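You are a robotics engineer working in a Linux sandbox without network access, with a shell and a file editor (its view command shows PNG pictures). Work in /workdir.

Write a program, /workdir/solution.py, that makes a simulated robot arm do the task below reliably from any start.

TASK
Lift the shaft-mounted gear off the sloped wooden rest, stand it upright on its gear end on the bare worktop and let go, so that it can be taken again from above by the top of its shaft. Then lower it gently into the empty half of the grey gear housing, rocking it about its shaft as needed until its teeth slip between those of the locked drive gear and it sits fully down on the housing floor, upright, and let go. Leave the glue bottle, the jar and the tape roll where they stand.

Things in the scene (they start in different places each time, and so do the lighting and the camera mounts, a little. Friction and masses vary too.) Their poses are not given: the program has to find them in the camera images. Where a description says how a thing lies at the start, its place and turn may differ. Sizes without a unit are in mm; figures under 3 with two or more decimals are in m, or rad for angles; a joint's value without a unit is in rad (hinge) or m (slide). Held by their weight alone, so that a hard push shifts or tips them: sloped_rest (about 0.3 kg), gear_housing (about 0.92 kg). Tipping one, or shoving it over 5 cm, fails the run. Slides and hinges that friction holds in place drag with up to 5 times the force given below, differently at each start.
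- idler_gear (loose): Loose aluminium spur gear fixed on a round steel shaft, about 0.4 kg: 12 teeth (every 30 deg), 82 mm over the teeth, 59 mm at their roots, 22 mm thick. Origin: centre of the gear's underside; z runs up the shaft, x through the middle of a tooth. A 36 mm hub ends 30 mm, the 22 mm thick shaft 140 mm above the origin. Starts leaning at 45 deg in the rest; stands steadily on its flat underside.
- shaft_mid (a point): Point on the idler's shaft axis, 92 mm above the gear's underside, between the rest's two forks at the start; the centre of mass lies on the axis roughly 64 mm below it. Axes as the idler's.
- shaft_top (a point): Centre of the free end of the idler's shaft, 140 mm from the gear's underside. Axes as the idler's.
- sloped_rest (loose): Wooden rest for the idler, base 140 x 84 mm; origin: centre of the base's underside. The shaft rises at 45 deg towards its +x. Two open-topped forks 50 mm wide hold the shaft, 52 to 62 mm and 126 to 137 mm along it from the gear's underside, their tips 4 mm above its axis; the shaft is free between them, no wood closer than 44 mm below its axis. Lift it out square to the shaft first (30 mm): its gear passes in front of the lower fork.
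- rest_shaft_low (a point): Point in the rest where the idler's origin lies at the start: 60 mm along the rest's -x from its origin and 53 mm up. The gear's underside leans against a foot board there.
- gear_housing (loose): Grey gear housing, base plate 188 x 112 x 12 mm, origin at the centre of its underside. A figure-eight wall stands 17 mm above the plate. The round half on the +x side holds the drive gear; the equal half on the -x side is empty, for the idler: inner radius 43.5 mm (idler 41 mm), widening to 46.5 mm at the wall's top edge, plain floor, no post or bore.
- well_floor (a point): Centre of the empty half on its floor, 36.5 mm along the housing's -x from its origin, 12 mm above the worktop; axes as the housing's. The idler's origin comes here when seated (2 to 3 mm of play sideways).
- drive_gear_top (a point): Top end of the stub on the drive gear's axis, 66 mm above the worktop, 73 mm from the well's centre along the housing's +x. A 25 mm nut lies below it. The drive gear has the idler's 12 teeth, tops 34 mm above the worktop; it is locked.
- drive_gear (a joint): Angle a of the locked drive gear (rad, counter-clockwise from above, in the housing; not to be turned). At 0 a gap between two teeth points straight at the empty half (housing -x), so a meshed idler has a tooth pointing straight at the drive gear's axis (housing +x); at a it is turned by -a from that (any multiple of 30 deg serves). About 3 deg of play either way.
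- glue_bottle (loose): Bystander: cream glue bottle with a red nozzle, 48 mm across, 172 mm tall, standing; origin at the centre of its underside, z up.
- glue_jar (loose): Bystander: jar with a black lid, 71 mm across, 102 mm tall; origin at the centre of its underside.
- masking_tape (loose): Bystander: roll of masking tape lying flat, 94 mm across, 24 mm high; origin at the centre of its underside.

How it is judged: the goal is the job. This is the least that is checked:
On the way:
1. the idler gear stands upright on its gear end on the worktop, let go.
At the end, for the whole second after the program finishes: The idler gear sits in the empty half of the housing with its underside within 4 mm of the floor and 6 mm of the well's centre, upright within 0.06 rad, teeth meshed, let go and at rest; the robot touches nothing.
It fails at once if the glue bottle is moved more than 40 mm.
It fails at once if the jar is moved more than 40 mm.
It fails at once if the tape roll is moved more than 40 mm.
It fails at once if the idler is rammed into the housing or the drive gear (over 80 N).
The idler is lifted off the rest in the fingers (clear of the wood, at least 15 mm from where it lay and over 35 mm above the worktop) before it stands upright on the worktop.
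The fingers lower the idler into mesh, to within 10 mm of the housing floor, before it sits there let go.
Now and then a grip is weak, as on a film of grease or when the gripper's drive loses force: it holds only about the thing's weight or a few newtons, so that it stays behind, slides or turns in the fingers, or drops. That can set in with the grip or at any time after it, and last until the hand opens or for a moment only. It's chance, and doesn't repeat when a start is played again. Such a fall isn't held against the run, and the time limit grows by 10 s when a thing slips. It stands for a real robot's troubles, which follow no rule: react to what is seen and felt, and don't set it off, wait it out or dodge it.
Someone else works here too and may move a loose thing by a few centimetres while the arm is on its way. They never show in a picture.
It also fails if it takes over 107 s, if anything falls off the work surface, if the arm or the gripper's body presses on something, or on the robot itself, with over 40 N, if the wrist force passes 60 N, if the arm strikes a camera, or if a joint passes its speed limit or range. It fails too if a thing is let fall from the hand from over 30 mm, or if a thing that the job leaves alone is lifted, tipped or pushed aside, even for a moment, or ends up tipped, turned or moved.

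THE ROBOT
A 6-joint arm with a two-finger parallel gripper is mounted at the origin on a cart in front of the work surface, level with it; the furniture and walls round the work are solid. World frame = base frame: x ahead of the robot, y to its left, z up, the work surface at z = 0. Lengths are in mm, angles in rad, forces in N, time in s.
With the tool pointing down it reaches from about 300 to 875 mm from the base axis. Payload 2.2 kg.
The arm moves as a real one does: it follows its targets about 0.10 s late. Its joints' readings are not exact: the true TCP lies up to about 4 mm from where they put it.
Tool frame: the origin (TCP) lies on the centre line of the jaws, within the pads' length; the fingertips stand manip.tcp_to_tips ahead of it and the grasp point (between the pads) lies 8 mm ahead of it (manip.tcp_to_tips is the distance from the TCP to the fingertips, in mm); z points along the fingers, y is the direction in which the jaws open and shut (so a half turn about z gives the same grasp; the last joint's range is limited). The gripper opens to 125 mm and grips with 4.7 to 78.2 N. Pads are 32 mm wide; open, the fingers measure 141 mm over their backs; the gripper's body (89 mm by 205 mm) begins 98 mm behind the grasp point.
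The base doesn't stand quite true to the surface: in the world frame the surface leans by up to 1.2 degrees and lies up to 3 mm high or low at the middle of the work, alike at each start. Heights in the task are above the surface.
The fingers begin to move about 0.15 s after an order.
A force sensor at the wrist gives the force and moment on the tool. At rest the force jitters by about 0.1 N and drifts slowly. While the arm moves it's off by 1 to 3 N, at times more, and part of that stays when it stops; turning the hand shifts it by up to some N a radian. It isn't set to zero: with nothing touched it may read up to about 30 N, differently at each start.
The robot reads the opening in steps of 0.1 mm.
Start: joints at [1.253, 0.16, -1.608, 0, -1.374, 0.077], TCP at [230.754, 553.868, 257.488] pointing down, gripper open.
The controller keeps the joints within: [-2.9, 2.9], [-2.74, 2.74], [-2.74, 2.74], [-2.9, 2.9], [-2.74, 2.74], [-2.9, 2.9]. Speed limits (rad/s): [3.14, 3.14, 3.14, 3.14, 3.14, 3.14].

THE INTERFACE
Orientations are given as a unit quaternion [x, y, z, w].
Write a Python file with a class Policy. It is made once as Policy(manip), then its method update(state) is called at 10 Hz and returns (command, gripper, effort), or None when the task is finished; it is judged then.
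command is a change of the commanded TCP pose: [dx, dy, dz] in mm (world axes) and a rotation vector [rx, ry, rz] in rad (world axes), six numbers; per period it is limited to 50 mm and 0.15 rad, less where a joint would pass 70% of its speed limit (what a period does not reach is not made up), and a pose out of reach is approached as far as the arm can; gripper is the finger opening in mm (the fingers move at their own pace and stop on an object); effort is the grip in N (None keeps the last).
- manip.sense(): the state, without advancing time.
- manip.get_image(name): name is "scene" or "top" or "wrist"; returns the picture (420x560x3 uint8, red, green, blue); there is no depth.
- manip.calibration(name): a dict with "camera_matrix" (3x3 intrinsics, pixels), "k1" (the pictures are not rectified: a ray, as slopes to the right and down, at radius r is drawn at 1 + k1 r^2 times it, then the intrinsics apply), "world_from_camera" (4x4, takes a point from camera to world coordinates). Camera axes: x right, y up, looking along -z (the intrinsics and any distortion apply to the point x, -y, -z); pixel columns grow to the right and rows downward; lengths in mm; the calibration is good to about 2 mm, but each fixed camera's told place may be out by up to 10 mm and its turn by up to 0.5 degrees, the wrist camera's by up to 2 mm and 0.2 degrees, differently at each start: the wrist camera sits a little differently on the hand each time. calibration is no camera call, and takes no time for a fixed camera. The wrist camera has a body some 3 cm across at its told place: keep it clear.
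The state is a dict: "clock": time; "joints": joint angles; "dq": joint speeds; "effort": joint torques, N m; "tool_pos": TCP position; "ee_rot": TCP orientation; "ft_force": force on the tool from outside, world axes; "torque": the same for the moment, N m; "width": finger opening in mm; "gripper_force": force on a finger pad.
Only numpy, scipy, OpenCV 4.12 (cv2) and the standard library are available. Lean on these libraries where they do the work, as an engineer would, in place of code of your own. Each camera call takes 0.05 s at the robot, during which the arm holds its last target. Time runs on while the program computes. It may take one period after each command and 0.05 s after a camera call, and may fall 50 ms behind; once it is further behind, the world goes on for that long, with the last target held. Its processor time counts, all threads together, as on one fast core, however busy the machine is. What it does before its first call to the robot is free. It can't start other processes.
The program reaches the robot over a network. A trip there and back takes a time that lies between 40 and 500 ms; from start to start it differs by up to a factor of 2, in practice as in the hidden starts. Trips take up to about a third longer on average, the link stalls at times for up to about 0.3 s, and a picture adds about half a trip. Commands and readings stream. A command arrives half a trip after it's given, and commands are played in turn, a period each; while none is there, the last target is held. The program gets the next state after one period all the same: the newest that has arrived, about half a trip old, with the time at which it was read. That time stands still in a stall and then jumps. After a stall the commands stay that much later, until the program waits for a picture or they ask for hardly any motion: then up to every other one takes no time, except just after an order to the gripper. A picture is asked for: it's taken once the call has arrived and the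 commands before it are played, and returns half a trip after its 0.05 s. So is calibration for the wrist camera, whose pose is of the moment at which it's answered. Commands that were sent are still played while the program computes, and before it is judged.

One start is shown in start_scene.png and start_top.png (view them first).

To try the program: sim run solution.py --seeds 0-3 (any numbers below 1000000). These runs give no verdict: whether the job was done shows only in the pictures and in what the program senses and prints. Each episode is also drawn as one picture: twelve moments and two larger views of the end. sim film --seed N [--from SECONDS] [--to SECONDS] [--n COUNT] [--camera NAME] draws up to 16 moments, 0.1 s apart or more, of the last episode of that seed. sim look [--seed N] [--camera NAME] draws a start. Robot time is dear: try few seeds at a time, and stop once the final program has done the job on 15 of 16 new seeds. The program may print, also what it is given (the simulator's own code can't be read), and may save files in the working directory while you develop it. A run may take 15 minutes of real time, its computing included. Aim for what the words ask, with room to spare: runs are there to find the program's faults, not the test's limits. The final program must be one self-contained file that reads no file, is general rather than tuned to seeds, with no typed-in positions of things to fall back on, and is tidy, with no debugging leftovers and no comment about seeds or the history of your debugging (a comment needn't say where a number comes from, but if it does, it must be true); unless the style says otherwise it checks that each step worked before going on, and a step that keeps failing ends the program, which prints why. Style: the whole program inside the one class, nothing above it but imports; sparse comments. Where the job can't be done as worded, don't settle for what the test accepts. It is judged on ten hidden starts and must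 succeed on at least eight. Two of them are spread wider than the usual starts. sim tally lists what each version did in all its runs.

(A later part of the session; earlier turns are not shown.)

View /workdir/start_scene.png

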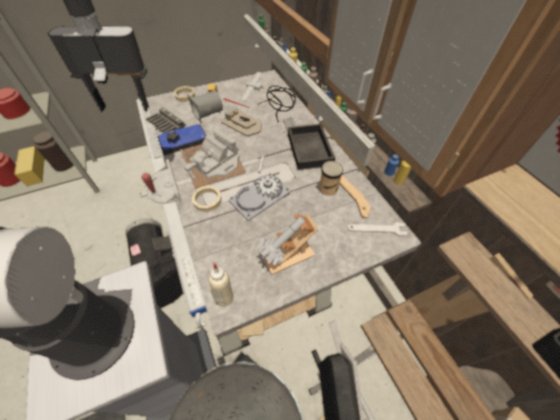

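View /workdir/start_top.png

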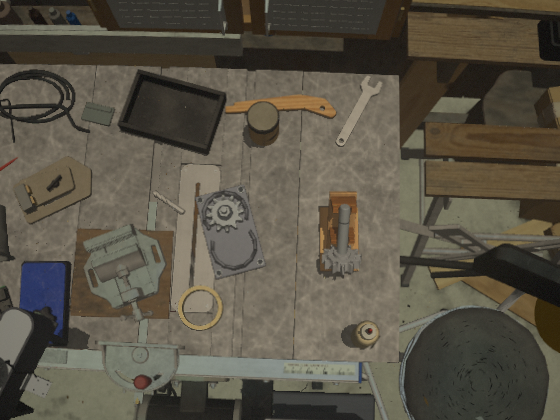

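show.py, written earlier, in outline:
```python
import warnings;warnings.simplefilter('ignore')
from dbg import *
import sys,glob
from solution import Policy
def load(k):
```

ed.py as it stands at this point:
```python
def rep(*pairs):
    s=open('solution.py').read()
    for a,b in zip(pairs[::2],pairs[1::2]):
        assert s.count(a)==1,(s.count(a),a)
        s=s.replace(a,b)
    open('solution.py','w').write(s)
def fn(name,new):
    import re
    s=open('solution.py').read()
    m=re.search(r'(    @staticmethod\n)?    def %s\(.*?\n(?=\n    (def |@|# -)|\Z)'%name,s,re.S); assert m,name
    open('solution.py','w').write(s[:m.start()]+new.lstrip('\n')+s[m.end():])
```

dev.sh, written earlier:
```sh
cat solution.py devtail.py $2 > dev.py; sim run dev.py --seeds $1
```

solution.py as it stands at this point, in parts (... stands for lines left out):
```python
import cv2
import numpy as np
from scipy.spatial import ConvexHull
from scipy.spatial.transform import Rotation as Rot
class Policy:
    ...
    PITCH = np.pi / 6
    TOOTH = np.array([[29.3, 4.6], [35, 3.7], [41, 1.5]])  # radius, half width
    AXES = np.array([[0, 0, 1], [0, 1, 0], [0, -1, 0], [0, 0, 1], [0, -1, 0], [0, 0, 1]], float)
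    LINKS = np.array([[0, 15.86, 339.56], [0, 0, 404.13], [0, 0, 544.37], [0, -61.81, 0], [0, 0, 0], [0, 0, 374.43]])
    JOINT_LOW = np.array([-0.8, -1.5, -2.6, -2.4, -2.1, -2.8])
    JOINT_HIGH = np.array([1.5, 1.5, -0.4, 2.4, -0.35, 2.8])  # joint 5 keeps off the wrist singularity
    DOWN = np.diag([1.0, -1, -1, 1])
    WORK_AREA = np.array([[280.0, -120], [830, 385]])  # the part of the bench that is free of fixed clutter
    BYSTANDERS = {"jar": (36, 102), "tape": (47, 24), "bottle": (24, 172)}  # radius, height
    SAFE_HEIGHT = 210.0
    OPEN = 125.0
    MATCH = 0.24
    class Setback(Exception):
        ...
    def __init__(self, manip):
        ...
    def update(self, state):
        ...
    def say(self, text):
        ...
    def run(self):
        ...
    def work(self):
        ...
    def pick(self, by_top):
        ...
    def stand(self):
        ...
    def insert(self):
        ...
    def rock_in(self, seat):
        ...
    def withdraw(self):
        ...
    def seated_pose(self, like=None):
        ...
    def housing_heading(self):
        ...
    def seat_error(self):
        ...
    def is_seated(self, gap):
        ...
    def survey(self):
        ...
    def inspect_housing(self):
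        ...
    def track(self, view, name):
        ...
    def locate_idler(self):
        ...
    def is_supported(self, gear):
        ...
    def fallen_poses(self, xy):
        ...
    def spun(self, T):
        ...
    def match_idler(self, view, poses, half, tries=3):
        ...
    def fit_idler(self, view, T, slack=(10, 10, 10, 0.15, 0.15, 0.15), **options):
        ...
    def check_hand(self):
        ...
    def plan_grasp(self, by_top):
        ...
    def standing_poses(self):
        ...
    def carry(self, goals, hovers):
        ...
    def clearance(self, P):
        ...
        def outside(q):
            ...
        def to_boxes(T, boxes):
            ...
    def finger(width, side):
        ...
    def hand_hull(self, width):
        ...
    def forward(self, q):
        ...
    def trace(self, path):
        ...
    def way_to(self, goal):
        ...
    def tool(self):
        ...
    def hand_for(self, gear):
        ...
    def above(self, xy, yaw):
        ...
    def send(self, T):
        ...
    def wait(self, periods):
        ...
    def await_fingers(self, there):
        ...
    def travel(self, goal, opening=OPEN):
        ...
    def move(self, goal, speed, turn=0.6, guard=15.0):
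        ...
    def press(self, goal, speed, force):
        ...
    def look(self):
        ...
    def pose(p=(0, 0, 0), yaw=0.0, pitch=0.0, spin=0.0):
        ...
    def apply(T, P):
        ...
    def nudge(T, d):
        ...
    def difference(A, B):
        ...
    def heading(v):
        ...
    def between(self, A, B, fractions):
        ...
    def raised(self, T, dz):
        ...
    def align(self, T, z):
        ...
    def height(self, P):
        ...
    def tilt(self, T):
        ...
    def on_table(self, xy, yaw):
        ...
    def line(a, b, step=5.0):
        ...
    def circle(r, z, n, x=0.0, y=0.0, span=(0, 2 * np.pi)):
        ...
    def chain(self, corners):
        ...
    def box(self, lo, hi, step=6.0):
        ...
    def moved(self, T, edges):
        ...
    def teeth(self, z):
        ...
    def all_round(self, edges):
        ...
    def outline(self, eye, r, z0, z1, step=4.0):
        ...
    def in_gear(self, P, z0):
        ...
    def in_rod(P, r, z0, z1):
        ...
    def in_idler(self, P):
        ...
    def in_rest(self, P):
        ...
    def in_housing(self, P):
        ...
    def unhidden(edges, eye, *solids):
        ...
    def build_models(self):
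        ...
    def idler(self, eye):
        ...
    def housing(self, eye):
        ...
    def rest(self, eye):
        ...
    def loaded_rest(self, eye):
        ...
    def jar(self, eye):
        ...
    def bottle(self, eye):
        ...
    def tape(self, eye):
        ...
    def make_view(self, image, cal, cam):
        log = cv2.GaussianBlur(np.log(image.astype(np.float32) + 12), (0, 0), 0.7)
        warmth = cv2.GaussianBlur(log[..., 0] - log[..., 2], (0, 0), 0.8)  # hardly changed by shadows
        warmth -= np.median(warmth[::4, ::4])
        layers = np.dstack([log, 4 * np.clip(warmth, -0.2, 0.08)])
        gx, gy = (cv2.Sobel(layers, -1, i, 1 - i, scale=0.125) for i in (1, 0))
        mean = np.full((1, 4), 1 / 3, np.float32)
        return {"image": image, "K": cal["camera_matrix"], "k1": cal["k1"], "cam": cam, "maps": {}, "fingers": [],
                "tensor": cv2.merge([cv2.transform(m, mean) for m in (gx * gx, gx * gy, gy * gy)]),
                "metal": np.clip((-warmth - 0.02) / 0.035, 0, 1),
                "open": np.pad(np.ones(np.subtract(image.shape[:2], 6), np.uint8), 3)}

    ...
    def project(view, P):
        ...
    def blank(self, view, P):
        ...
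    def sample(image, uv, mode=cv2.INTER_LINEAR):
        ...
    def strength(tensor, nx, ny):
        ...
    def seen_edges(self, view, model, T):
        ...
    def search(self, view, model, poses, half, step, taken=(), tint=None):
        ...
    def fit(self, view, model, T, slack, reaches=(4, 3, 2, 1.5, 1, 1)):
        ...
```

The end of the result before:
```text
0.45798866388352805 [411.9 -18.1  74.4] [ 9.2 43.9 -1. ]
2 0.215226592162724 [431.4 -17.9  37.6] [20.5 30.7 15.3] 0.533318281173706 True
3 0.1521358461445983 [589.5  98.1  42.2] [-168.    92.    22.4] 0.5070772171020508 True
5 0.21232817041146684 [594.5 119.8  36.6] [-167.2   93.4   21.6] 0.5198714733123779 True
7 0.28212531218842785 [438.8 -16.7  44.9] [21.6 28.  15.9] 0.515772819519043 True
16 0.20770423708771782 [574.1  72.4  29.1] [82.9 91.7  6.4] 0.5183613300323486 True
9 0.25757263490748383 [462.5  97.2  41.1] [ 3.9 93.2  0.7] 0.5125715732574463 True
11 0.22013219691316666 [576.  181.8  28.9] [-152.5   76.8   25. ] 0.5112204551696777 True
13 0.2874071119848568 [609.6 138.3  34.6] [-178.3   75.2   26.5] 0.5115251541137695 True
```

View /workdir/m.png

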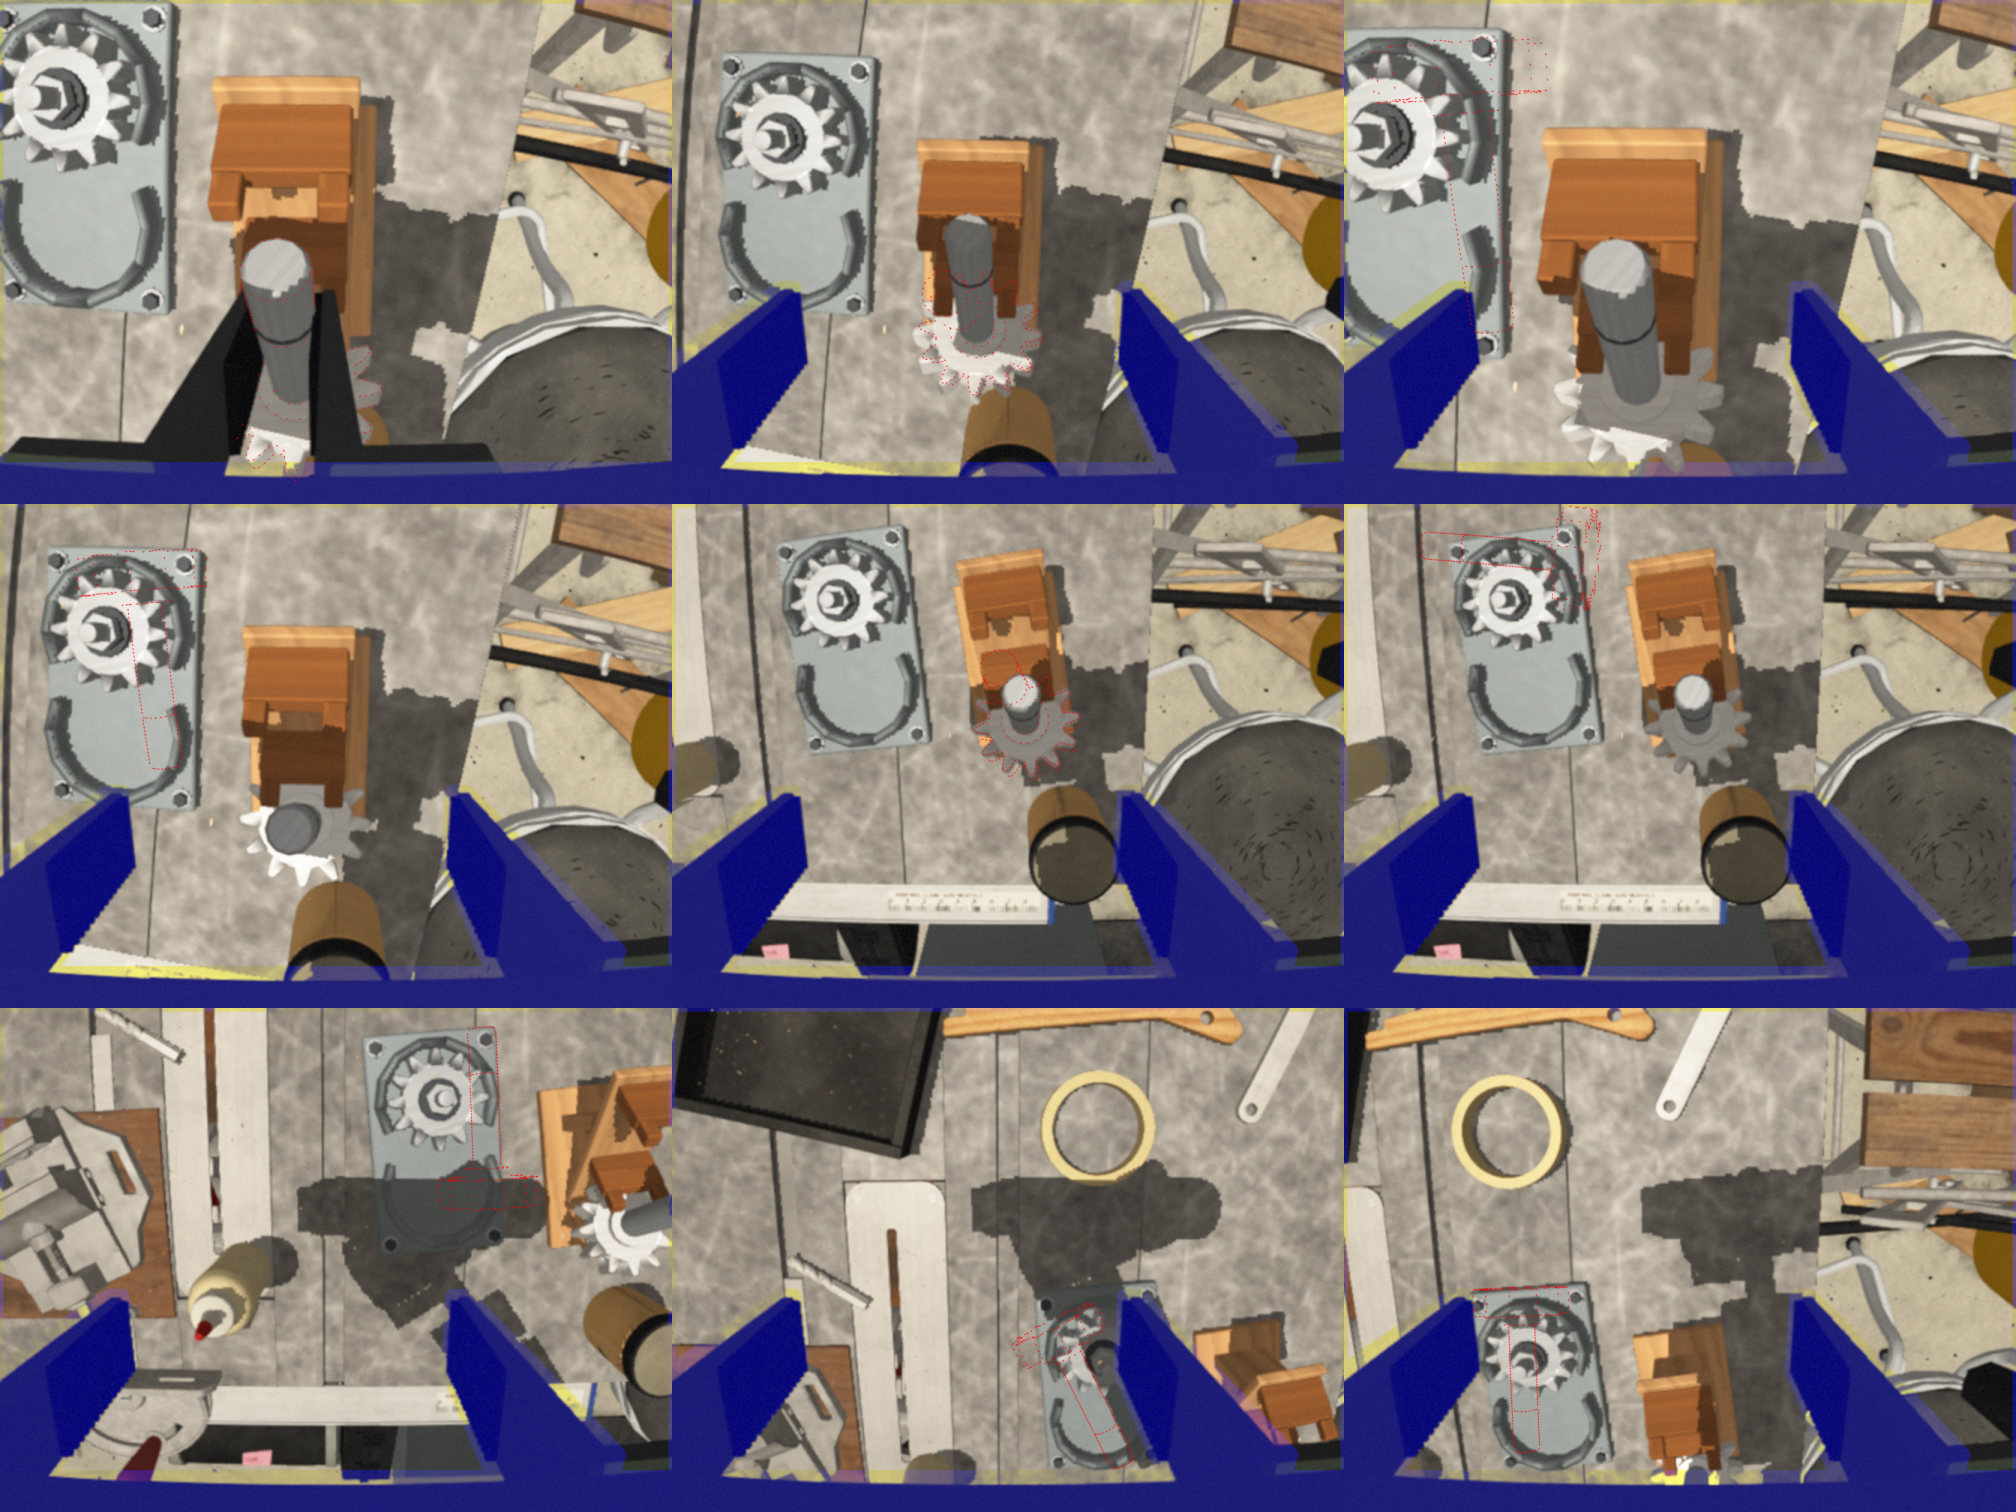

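```bash
cd /workdir; cat >> devtail.py <<'E'
    def fallen_poses(s,xy):
        if os.path.exists('STOP'): s.dump(); raise SystemError('wide search')
        return _P.fallen_poses(s,xy)
E
touch STOP; sh dev.sh 0; python3 show.py -1
```

View /workdir/m.png

```text
seed 0: ran (46.63 s, 3.22 s of it while the program computed)
  peaks (forces smoothed over 0.04 s; joint_speed as a share of its limit): {'wrist_N': 17.61, 'joint_speed': 0.53}
  printed:
    FILE d/r_1799222912415359483.pk
     12.8 s  holding the idler by the middle of its shaft
     26.8 s  the idler stands on the worktop
     32.8 s  holding the idler by the top of its shaft
     42.0 s  idler to seat: 1.0 mm aside, 1.6 mm up, tilt 0.005, twist 0.000
     42.0 s  the idler is down in mesh
     45.0 s  idler to seat: 1.0 mm aside, 2.5 mm up, tilt 0.002, twist 0.001
     45.0 s  done: the idler is seated, meshed and let go
seed 0 drawn, picture: /workdir/pics/film_4_0.png
1 run
table [508.25 134.11  -5.01] [-0.01  0.01  1.  ] 0.27459703777180544
0 0.0 housing 0.00 [513.  135.5   0. ] | rest 0.00 [492.   -2.5   0. ] | jar 0.00 [348.  -47.5   0. ] | tape 0.00 [747.  150.5   0. ] | bottle 0.00 [408.  306.5   0. ] ax 
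1 4.5 housing 0.55 [508.2 134.   -4.9] | rest 0.35 [490.3  -6.8  -5. ] ax 
2 6.4 housing 0.54 [507.  134.5  -4.2] | rest 0.31 [478.9  -6.7  -3.2] | idler 0.40 [426.5 -14.3  43.4] ax [0.7  0.12 0.7 ]
3 9.3 idler 0.41 [427.9 -14.2  44.7] ax [0.71 0.12 0.69]
4 12.8 idler 0.41 [410.1 -17.3  70.9] ax [0.7  0.12 0.7 ]
5 17.9 idler 0.48 [350.9 109.9  26. ] ax [-0.01  0.    1.  ]
6 21.6 idler 0.48 [351.1 110.   -7.8] ax [-0.01  0.01  1.  ]
7 26.8 rest 0.53 [488.4  -6.1  -4.1] | jar 0.63 [346.4 -50.7  -2.8] | idler 0.45 [351.6 106.3  -2.7] ax [-0.    0.01  1.  ]
8 29.5 idler 0.50 [350.7 107.   -4.7] ax [-0.01  0.01  1.  ]
9 32.8 idler 0.48 [350.6 106.9  21. ] ax [-0.01  0.    1.  ]
10 35.3 idler 0.51 [470.4 130.6  75.8] | housing 0.56 [508.6 134.3  -5.5] ax [-0.    0.01  1.  ]
11 37.1 idler 0.52 [472.8 131.2  36.8] | housing 0.57 [508.3 134.4  -5. ] ax [-0.01  0.01  1.  ]
12 42.0 idler 0.49 [471.8 130.    8.6] | housing 0.58 [508.3 134.5  -4.8] ax [-0.    0.01  1.  ]
13 45.0 housing 0.53 [508.4 134.2  -4.9] | rest 0.34 [488.1  -4.9  -3.9] | idler 0.48 [472.2 129.8   9.3] ax [-0.    0.01  1.  ]
```

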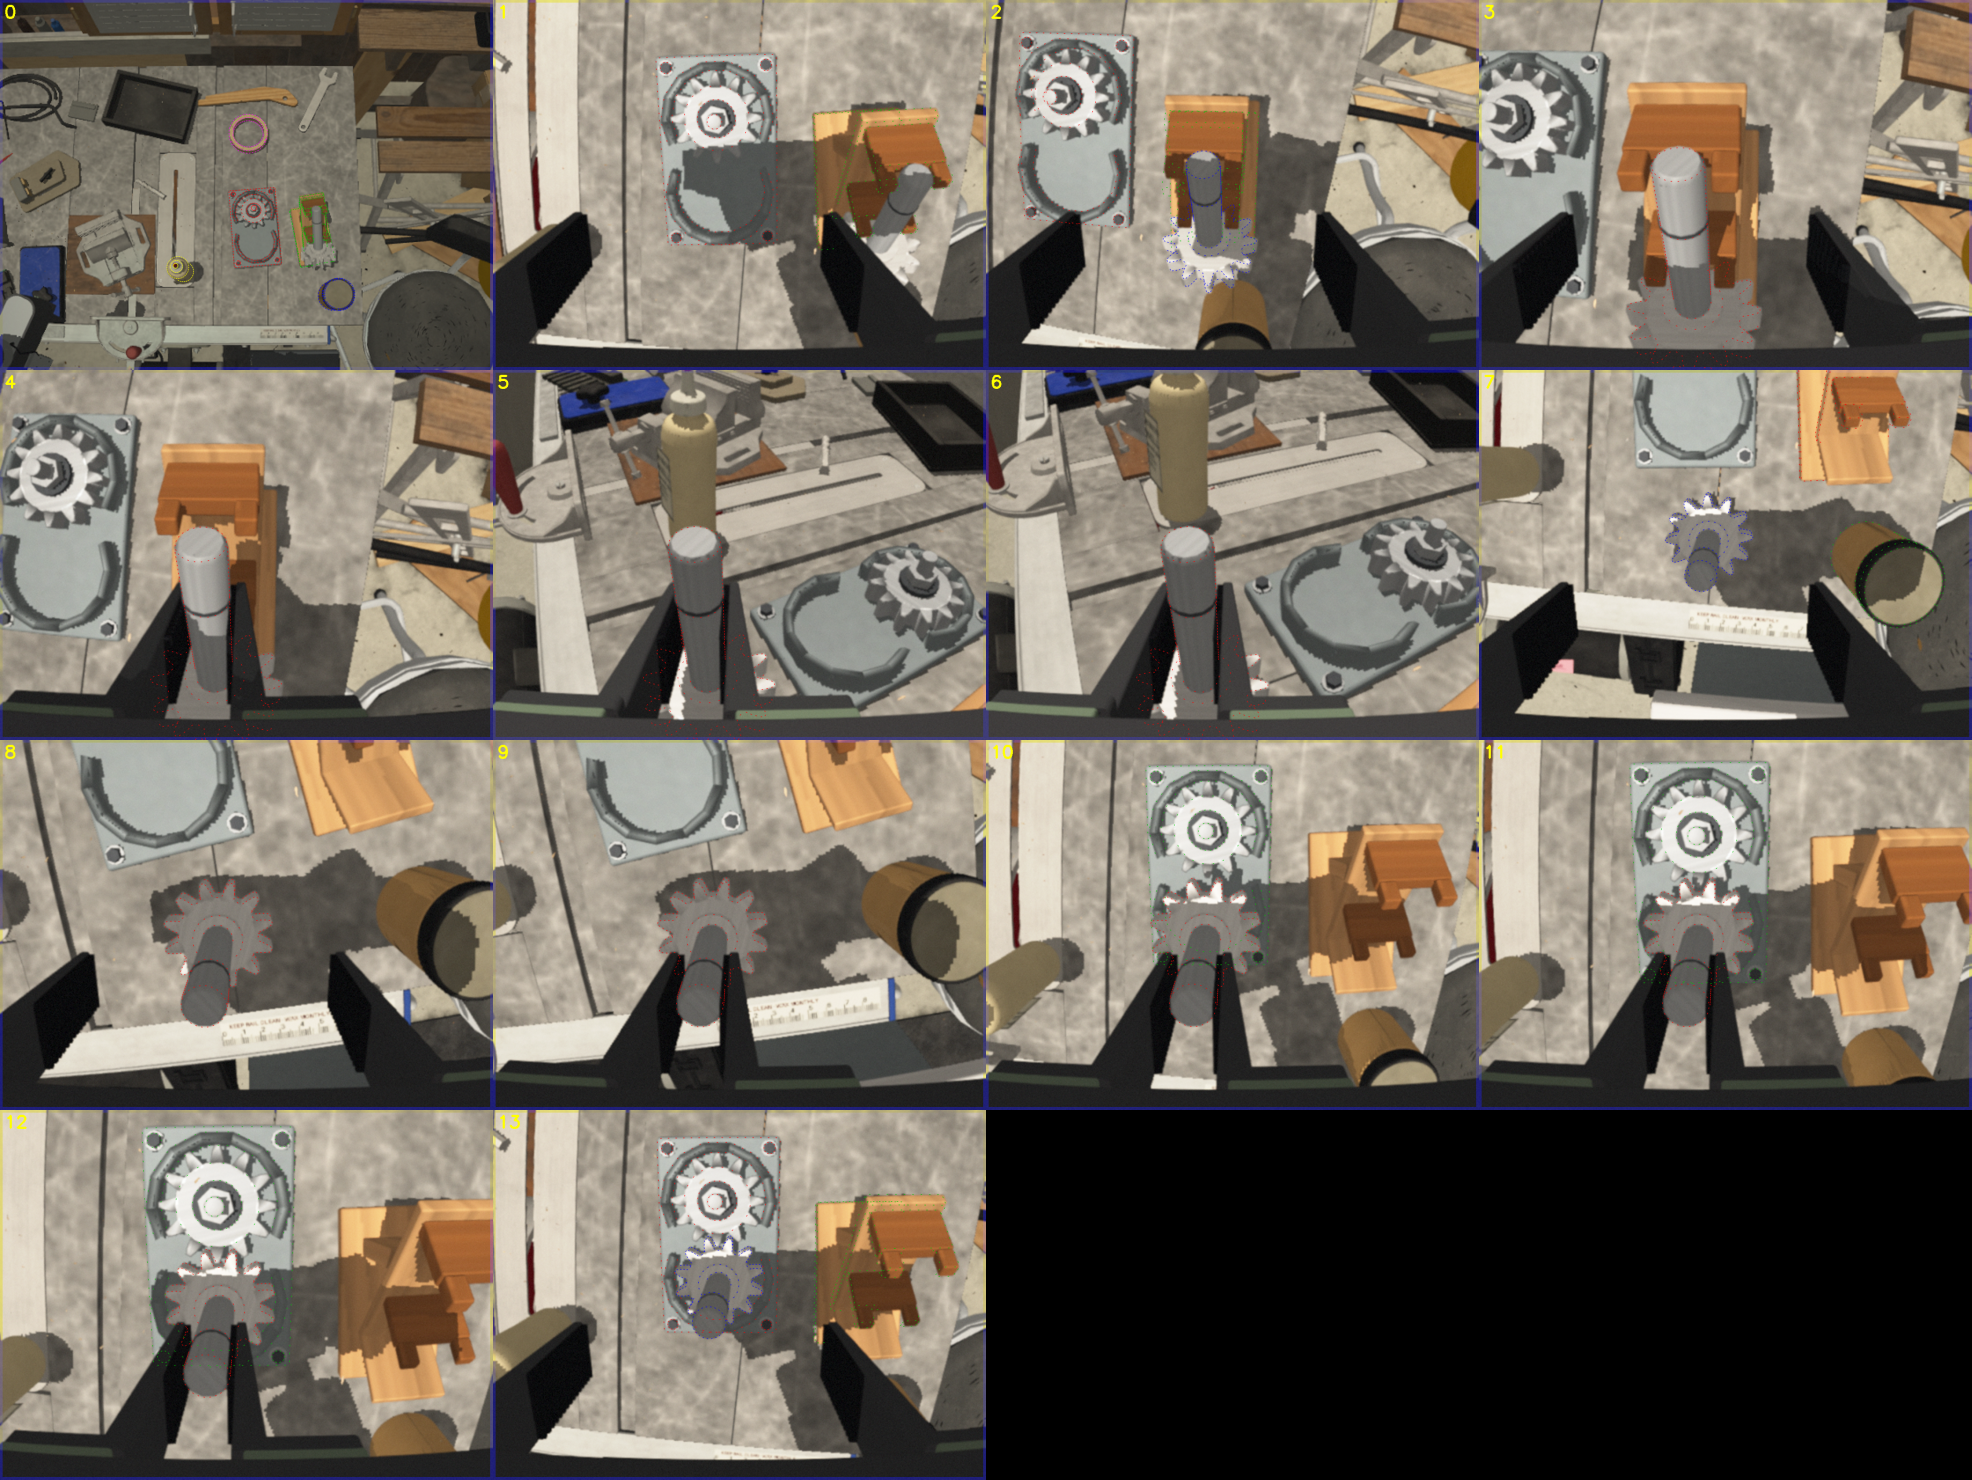

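```bash
cd /workdir; python3 - <<'E'
from show import *
rec,log,*_=load('-1')
for st,T,o,e in log:
    if 18.6<st['clock']<23 or 39.6<st['clock']<43: print('%.2f'%st['clock'],st['tool_pos'],T[:3,3],st['ft_force'],st['torque'],'%.1f %.1f'%(st['width'],st['gripper_force']),o,e)
E
python3 - <<'E'
from ed import *
rep('''        log = cv2.GaussianBlur(np.log(image.astype(np.float32) + 12), (0, 0), 0.7)
        warmth = cv2.GaussianBlur(log[..., 0] - log[..., 2], (0, 0), 0.8)  # hardly changed by shadows
        warmth -= np.median(warmth[::4, ::4])
        layers = np.dstack([log, 4 * np.clip(warmth, -0.2, 0.08)])
        gx, gy = (cv2.Sobel(layers, -1, i, 1 - i, scale=0.125) for i in (1, 0))
''','''        rgb = cv2.GaussianBlur(image.astype(np.float32) + 12, (0, 0), 0.7)
        warmth = cv2.GaussianBlur(np.log(rgb[..., 0] / rgb[..., 2]), (0, 0), 0.8)  # hardly changed by shadows
        warmth -= np.median(warmth[::4, ::4])
        pale = cv2.dilate(warmth, np.ones((5, 5))) < 0.12
        gain = np.dstack([1 / cv2.GaussianBlur(rgb, (0, 0), 4), np.float32(4) * pale])
        gx, gy = (gain * cv2.Sobel(np.dstack([rgb, warmth]), -1, i, 1 - i, scale=0.125) for i in (1, 0))
''')
E
cat > t5.py <<'E'
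from show import *
import itertools
p=Policy(None);rec,log,*_=load('1');L=[]
for i in range(2,14):
    v=mk(p,rec[i]);T=max((f for f in rec[i]['fits'] if f[0]=='idler'),key=lambda f:f[1])[2]
    s,T=p.fit_idler(v,T);s,T=p.fit_idler(v,T);print(i,round(s,2),T[:3,3],T[:3,2],p.height(T[:3,3]).round(1))
R=p.on_table((489.5,-5.5),np.radians(8.6))
r,l=pickle.load(open('d/s_1.pk','rb'))
V=[p.make_view(im,c,c['world_from_camera']) for n,im,c,st in r][1:]
V=[mk(p,rec[i]) for i in(2,3,7,10,13)]+[V[6]]
for v in V:
    s,T=p.fit(v,p.rest,R,[3,3,1,.005,.005,.02]);print(s,T[:3,3]);L.append(draw(p,v,[(p.rest,T)],3,660))
cv2.imwrite('m.png',tile(L,3))
E
python3 t5.py
```

View /workdir/m.png

```text
18.62 [346.8  107.42 104.18] [348.36 106.72  90.6 ] [  2.6    5.41 -12.03] [-2.42  0.84 -0.11] 20.9 70.0 0.0 70.0
18.74 [346.47 107.89  97.41] [348.36 106.72  90.6 ] [  2.43   4.76 -11.63] [-2.41  0.86 -0.07] 20.9 70.0 0.0 16.0
18.85 [347.05 107.73  92.91] [348.36 106.72  90.6 ] [  2.51   5.35 -12.55] [-2.43  0.85 -0.1 ] 20.9 70.0 0.0 16.0
18.94 [347.06 107.81  90.71] [348.36 106.72  90.6 ] [  2.86   4.89 -12.56] [-2.47  0.88 -0.09] 21.5 16.0 0.0 16.0
19.05 [347.31 107.77  90.25] [348.36 106.72  89.91] [  2.73   4.64 -12.15] [-2.4   0.86 -0.09] 21.5 16.0 0.0 16.0
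19.15 [347.48 107.7   90.31] [348.36 106.72  89.23] [  2.85   4.57 -12.18] [-2.42  0.85 -0.11] 21.5 16.0 0.0 16.0
19.24 [347.44 107.76  90.32] [348.36 106.72  88.55] [  2.54   4.97 -12.11] [-2.38  0.85 -0.1 ] 21.5 16.0 0.0 16.0
19.33 [347.56 107.62  90.15] [348.36 106.72  87.86] [  2.55   4.75 -12.4 ] [-2.37  0.83 -0.1 ] 21.5 16.0 0.0 16.0
19.46 [347.65 107.57  89.37] [348.36 106.72  87.18] [  2.55   4.9  -12.09] [-2.39  0.84 -0.1 ] 21.5 16.0 0.0 16.0
19.55 [347.58 107.63  88.65] [348.36 106.72  86.49] [  2.72   4.78 -12.4 ] [-2.39  0.84 -0.1 ] 21.5 16.0 0.0 16.0
19.65 [347.49 107.72  87.91] [348.36 106.72  85.81] [  2.77   5.1  -12.03] [-2.39  0.85 -0.09] 21.5 16.0 0.0 16.0
19.76 [347.47 107.77  87.2 ] [348.36 106.72  85.12] [  2.67   4.95 -12.06] [-2.38  0.84 -0.1 ] 21.5 16.0 0.0 16.0
19.85 [347.47 107.78  86.57] [348.36 106.72  84.44] [  2.55   4.77 -12.26] [-2.39  0.84 -0.1 ] 21.5 16.0 0.0 16.0
19.95 [347.44 107.83  85.87] [348.36 106.72  83.76] [  2.6    4.67 -11.91] [-2.39  0.85 -0.09] 21.5 16.0 0.0 16.0
20.03 [347.43 107.86  85.3 ] [348.36 106.72  83.07] [  2.73   4.86 -12.12] [-2.38  0.84 -0.1 ] 21.5 16.0 0.0 16.0
20.15 [347.42 107.89  84.5 ] [348.36 106.72  82.39] [  2.84   4.71 -11.87] [-2.39  0.85 -0.09] 21.5 16.0 0.0 16.0
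20.25 [347.41 107.92  83.82] [348.36 106.72  81.7 ] [  2.62   4.95 -12.08] [-2.39  0.84 -0.1 ] 21.5 16.0 0.0 16.0
20.35 [347.41 107.95  83.13] [348.36 106.72  81.02] [  2.62   4.9  -12.09] [-2.39  0.84 -0.09] 21.5 16.0 0.0 16.0
20.45 [347.41 107.89  82.45] [348.36 106.72  80.33] [  2.61   4.96 -12.06] [-2.38  0.84 -0.09] 21.5 16.0 0.0 16.0
20.56 [347.49 107.96  82.04] [348.36 106.72  79.65] [  2.78   4.98 -10.86] [-2.14  0.76 -0.09] 21.5 16.0 0.0 16.0
20.65 [347.56 108.18  81.93] [348.36 106.72  78.97] [ 2.56  5.05 -8.81] [-1.77  0.64 -0.03] 21.5 16.0 0.0 16.0
20.76 [347.57 108.48  81.81] [348.36 106.72  81.93] [ 1.73  4.8  -5.59] [-1.19  0.46  0.08] 21.5 16.0 0.0 16.0
20.84 [347.58 108.56  81.77] [348.36 106.72  81.93] [ 0.22  2.6  -0.81] [-0.61  0.32  0.22] 21.5 16.0 0.0 16.0
20.94 [347.66 108.66  81.75] [348.36 106.72  81.93] [-1.19  0.58  2.62] [-0.16  0.23  0.31] 21.5 16.0 0.0 16.0
21.05 [347.7  108.48  81.79] [348.36 106.72  81.93] [-0.55  4.95 -2.62] [-0.59  0.52  0.5 ] 21.5 16.0 0.0 16.0
21.15 [348.6  107.16  82.  ] [348.36 106.72  81.93] [ 2.24  6.19 -8.37] [-1.49  0.76  0.16] 21.5 16.0 0.0 16.0
21.65 [348.39 107.16  81.94] [348.44 107.14  81.94] [ 4.31  6.03 -7.39] [-1.38  0.22 -0.34] 21.5 16.0 60.0 40.0
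21.76 [348.34 107.18  81.94] [348.44 107.14  81.94] [ 4.61  5.85 -6.99] [-1.33  0.13 -0.41] 21.5 16.0 60.0 40.0
21.85 [348.35 107.15  81.94] [348.44 107.14  81.94] [ 5.12  5.69 -6.74] [-1.31  0.04 -0.47] 21.1 40.0 60.0 40.0
21.93 [348.33 107.15  81.94] [348.44 107.14  81.94] [ 5.38  5.69 -6.45] [-1.27 -0.04 -0.54] 21.1 40.0 60.0 40.0
22.04 [346.4  107.62  81.13] [348.44 107.14  81.94] [ 1.96  5.36 -7.41] [-1.44  0.52 -0.02] 38.3 0.0 60.0 40.0
22.15 [346.53 107.53  81.15] [348.44 107.14  81.94] [ 2.66  4.93 -7.44] [-1.44  0.47 -0.1 ] 57.3 0.0 60.0 40.0
22.15 [346.53 107.53  81.15] [348.44 107.14  84.92] [ 2.66  4.93 -7.44] [-1.44  0.47 -0.1 ] 57.3 0.0 60.0 40.0
22.36 [346.37 107.76  81.12] [348.44 107.14  93.1 ] [ 2.47  5.27 -7.37] [-1.43  0.49 -0.08] 60.0 0.0 60.0 40.0
22.43 [346.4  107.77  81.14] [348.44 107.14 105.32] [ 2.77  5.12 -7.24] [-1.44  0.48 -0.09] 60.0 0.0 60.0 40.0
22.52 [346.37 107.81  81.13] [348.44 107.14 120.42] [ 2.57  5.43 -7.39] [-1.44  0.48 -0.07] 60.0 0.0 60.0 40.0
22.65 [346.73 107.53  84.16] [348.44 107.14 137.26] [ 2.31  4.71 -8.24] [-1.54  0.5  -0.12] 60.0 0.0 60.0 40.0
22.75 [346.69 107.81  92.56] [348.44 107.14 154.68] [ 2.39  5.11 -7.65] [-1.5   0.49 -0.1 ] 60.0 0.0 60.0 40.0
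22.85 [346.87 107.75 104.76] [348.44 107.14 171.51] [ 3.55  5.34 -8.56] [-1.48  0.5  -0.1 ] 60.0 0.0 60.0 40.0
22.96 [346.84 107.82 121.14] [348.44 107.14 186.62] [ 1.5   5.41 -8.51] [-1.48  0.49 -0.09] 60.0 0.0 60.0 40.0
39.68 [471.28 132.92 145.11] [471.27 133.21 142.06] [  5.64   4.29 -14.39] [ 0.07 -0.15 -0.04] 21.4 16.0 0.0 16.0
39.78 [471.27 132.93 144.24] [471.25 133.21 141.16] [  5.31   3.77 -14.61] [ 0.06 -0.16 -0.04] 21.4 16.0 0.0 16.0
39.88 [471.22 133.05 143.42] [471.23 133.2  140.27] [  5.68   3.97 -14.67] [ 0.05 -0.16 -0.04] 21.4 16.0 0.0 16.0
39.96 [471.17 133.12 142.66] [471.2  133.2  139.37] [  5.35   4.2  -14.75] [ 0.06 -0.15 -0.03] 21.4 16.0 0.0 16.0
40.08 [471.12 133.16 141.54] [471.18 133.19 138.47] [  5.35   3.87 -14.94] [ 0.05 -0.16 -0.05] 21.4 16.0 0.0 16.0
40.18 [471.09 133.18 140.64] [471.16 133.19 137.58] [  5.71   4.03 -14.83] [ 0.05 -0.16 -0.04] 21.4 16.0 0.0 16.0
40.26 [471.07 133.18 139.96] [471.14 133.18 136.68] [  5.38   4.12 -14.53] [ 0.05 -0.16 -0.04] 21.4 16.0 0.0 16.0
40.38 [471.04 133.19 138.84] [471.12 133.18 135.79] [  5.36   4.09 -14.69] [ 0.06 -0.16 -0.04] 21.4 16.0 0.0 16.0
40.48 [471.06 133.09 137.96] [471.09 133.17 134.89] [  5.73   3.77 -14.43] [ 0.05 -0.16 -0.04] 21.4 16.0 0.0 16.0
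40.58 [471.03 133.12 137.06] [471.07 133.17 133.99] [  5.59   4.01 -14.84] [ 0.06 -0.16 -0.04] 21.4 16.0 0.0 16.0
40.67 [470.99 133.12 136.23] [471.05 133.16 133.1 ] [  5.52   3.78 -14.83] [ 0.06 -0.16 -0.03] 21.4 16.0 0.0 16.0
40.77 [470.97 133.13 135.41] [471.03 133.16 132.2 ] [  5.45   4.04 -14.61] [ 0.06 -0.16 -0.04] 21.4 16.0 0.0 16.0
40.88 [470.94 133.15 134.44] [471.01 133.16 131.3 ] [  5.33   4.01 -14.44] [ 0.06 -0.16 -0.04] 21.4 16.0 0.0 16.0
40.98 [471.09 133.07 133.69] [470.98 133.15 130.41] [  5.21   3.59 -13.03] [ 0.04 -0.11 -0.03] 21.4 16.0 0.0 16.0
41.09 [471.5  132.99 133.63] [470.96 133.15 129.51] [ 4.15  3.17 -7.15] [-0.04  0.19 -0.04] 21.4 16.0 0.0 16.0
41.15 [471.63 132.97 133.62] [471.06 133.17 133.64] [ 3.24  3.24 -3.61] [-0.11  0.4  -0.05] 21.4 16.0 0.0 16.0
41.27 [471.86 132.92 133.58] [471.06 133.17 133.64] [1.91 2.93 2.61] [-0.17  0.82 -0.07] 21.4 16.0 0.0 16.0
41.38 [472.11 132.89 133.56] [471.06 133.17 133.64] [0.38 2.98 7.29] [-0.22  1.12 -0.09] 21.4 16.0 0.0 16.0
41.46 [472.12 132.86 133.55] [471.06 133.17 133.64] [1.08 2.91 5.77] [-0.23  1.04 -0.1 ] 21.4 16.0 0.0 16.0
41.58 [471.59 132.76 133.53] [471.06 133.17 133.64] [ 4.04  3.32 -4.7 ] [-0.08  0.3  -0.07] 21.4 16.0 0.0 16.0
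42.17 [471.55 132.74 133.52] [471.54 132.74 133.52] [ 3.71  3.29 -4.52] [-0.09  0.31 -0.08] 21.4 16.0 60.0 40.0
42.26 [471.54 132.74 133.52] [471.54 132.74 133.52] [ 3.65  3.38 -4.53] [-0.09  0.31 -0.08] 21.4 16.0 60.0 40.0
42.37 [471.55 132.74 133.53] [471.54 132.74 133.52] [ 3.69  3.25 -4.48] [-0.1   0.32 -0.06] 21.1 40.0 60.0 40.0
42.46 [471.67 132.8  133.45] [471.54 132.74 133.52] [ 4.28  3.01 -9.3 ] [-0.15  0.02 -0.04] 22.1 0.4 60.0 40.0
42.55 [471.24 132.71 132.82] [471.54 132.74 133.52] [  5.14   3.56 -10.43] [ 0.   -0.15 -0.04] 40.2 0.0 60.0 40.0
42.64 [471.72 132.93 133.31] [471.54 132.74 133.52] [ 5.67  3.81 -9.49] [ 0.06 -0.16 -0.04] 56.7 0.0 60.0 40.0
42.74 [470.84 132.82 132.9 ] [471.54 132.74 136.81] [  5.37   3.78 -10.28] [ 0.04 -0.13 -0.04] 59.6 0.0 60.0 40.0
42.86 [470.91 132.9  133.03] [471.54 132.74 145.47] [  5.61   4.17 -10.13] [ 0.04 -0.16 -0.05] 60.0 0.0 60.0 40.0
42.97 [470.72 132.94 133.09] [471.54 132.74 157.72] [ 5.66  4.31 -9.97] [ 0.06 -0.17 -0.04] 60.0 0.0 60.0 40.0
2 0.41 [429.57 -14.22  49.28] [0.69 0.11 0.71] 53.4
3 0.43 [429.7  -14.24  48.78] [0.7  0.12 0.71] 52.9
4 0.45 [412.8  -16.29  71.53] [0.68 0.11 0.72] 75.8
5 0.45 [350.78 111.38  26.55] [-0.01 -0.01  1.  ] 32.2
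6 0.49 [351.23 110.24  -7.87] [-0.01  0.    1.  ] -2.2
7 0.44 [351.56 106.32  -2.97] [-0.    0.01  1.  ] 2.6
8 0.48 [350.66 107.07  -4.94] [-0.01  0.01  1.  ] 0.7
9 0.49 [350.62 106.88  21.15] [-0.  0.  1.] 26.7
10 0.5 [470.38 130.58  75.78] [-0.    0.01  1.  ] 81.0
11 0.52 [472.77 131.23  36.62] [-0.01  0.01  1.  ] 41.8
12 0.5 [471.68 130.07   8.13] [-0.    0.01  1.  ] 13.3
13 0.48 [472.1  129.81   8.91] [-0.    0.01  1.  ] 14.1
0.3763222032528631 [489.5   -5.6   -3.88]
0.3493495359866693 [490.23  -5.26  -3.66]
0.5385485050476858 [488.52  -6.06  -3.96]
0.3616967349918154 [487.84  -6.7   -3.97]
0.35347176763710975 [487.91  -6.52  -4.05]
0.41433734125305666 [491.19  -4.21  -3.92]
```

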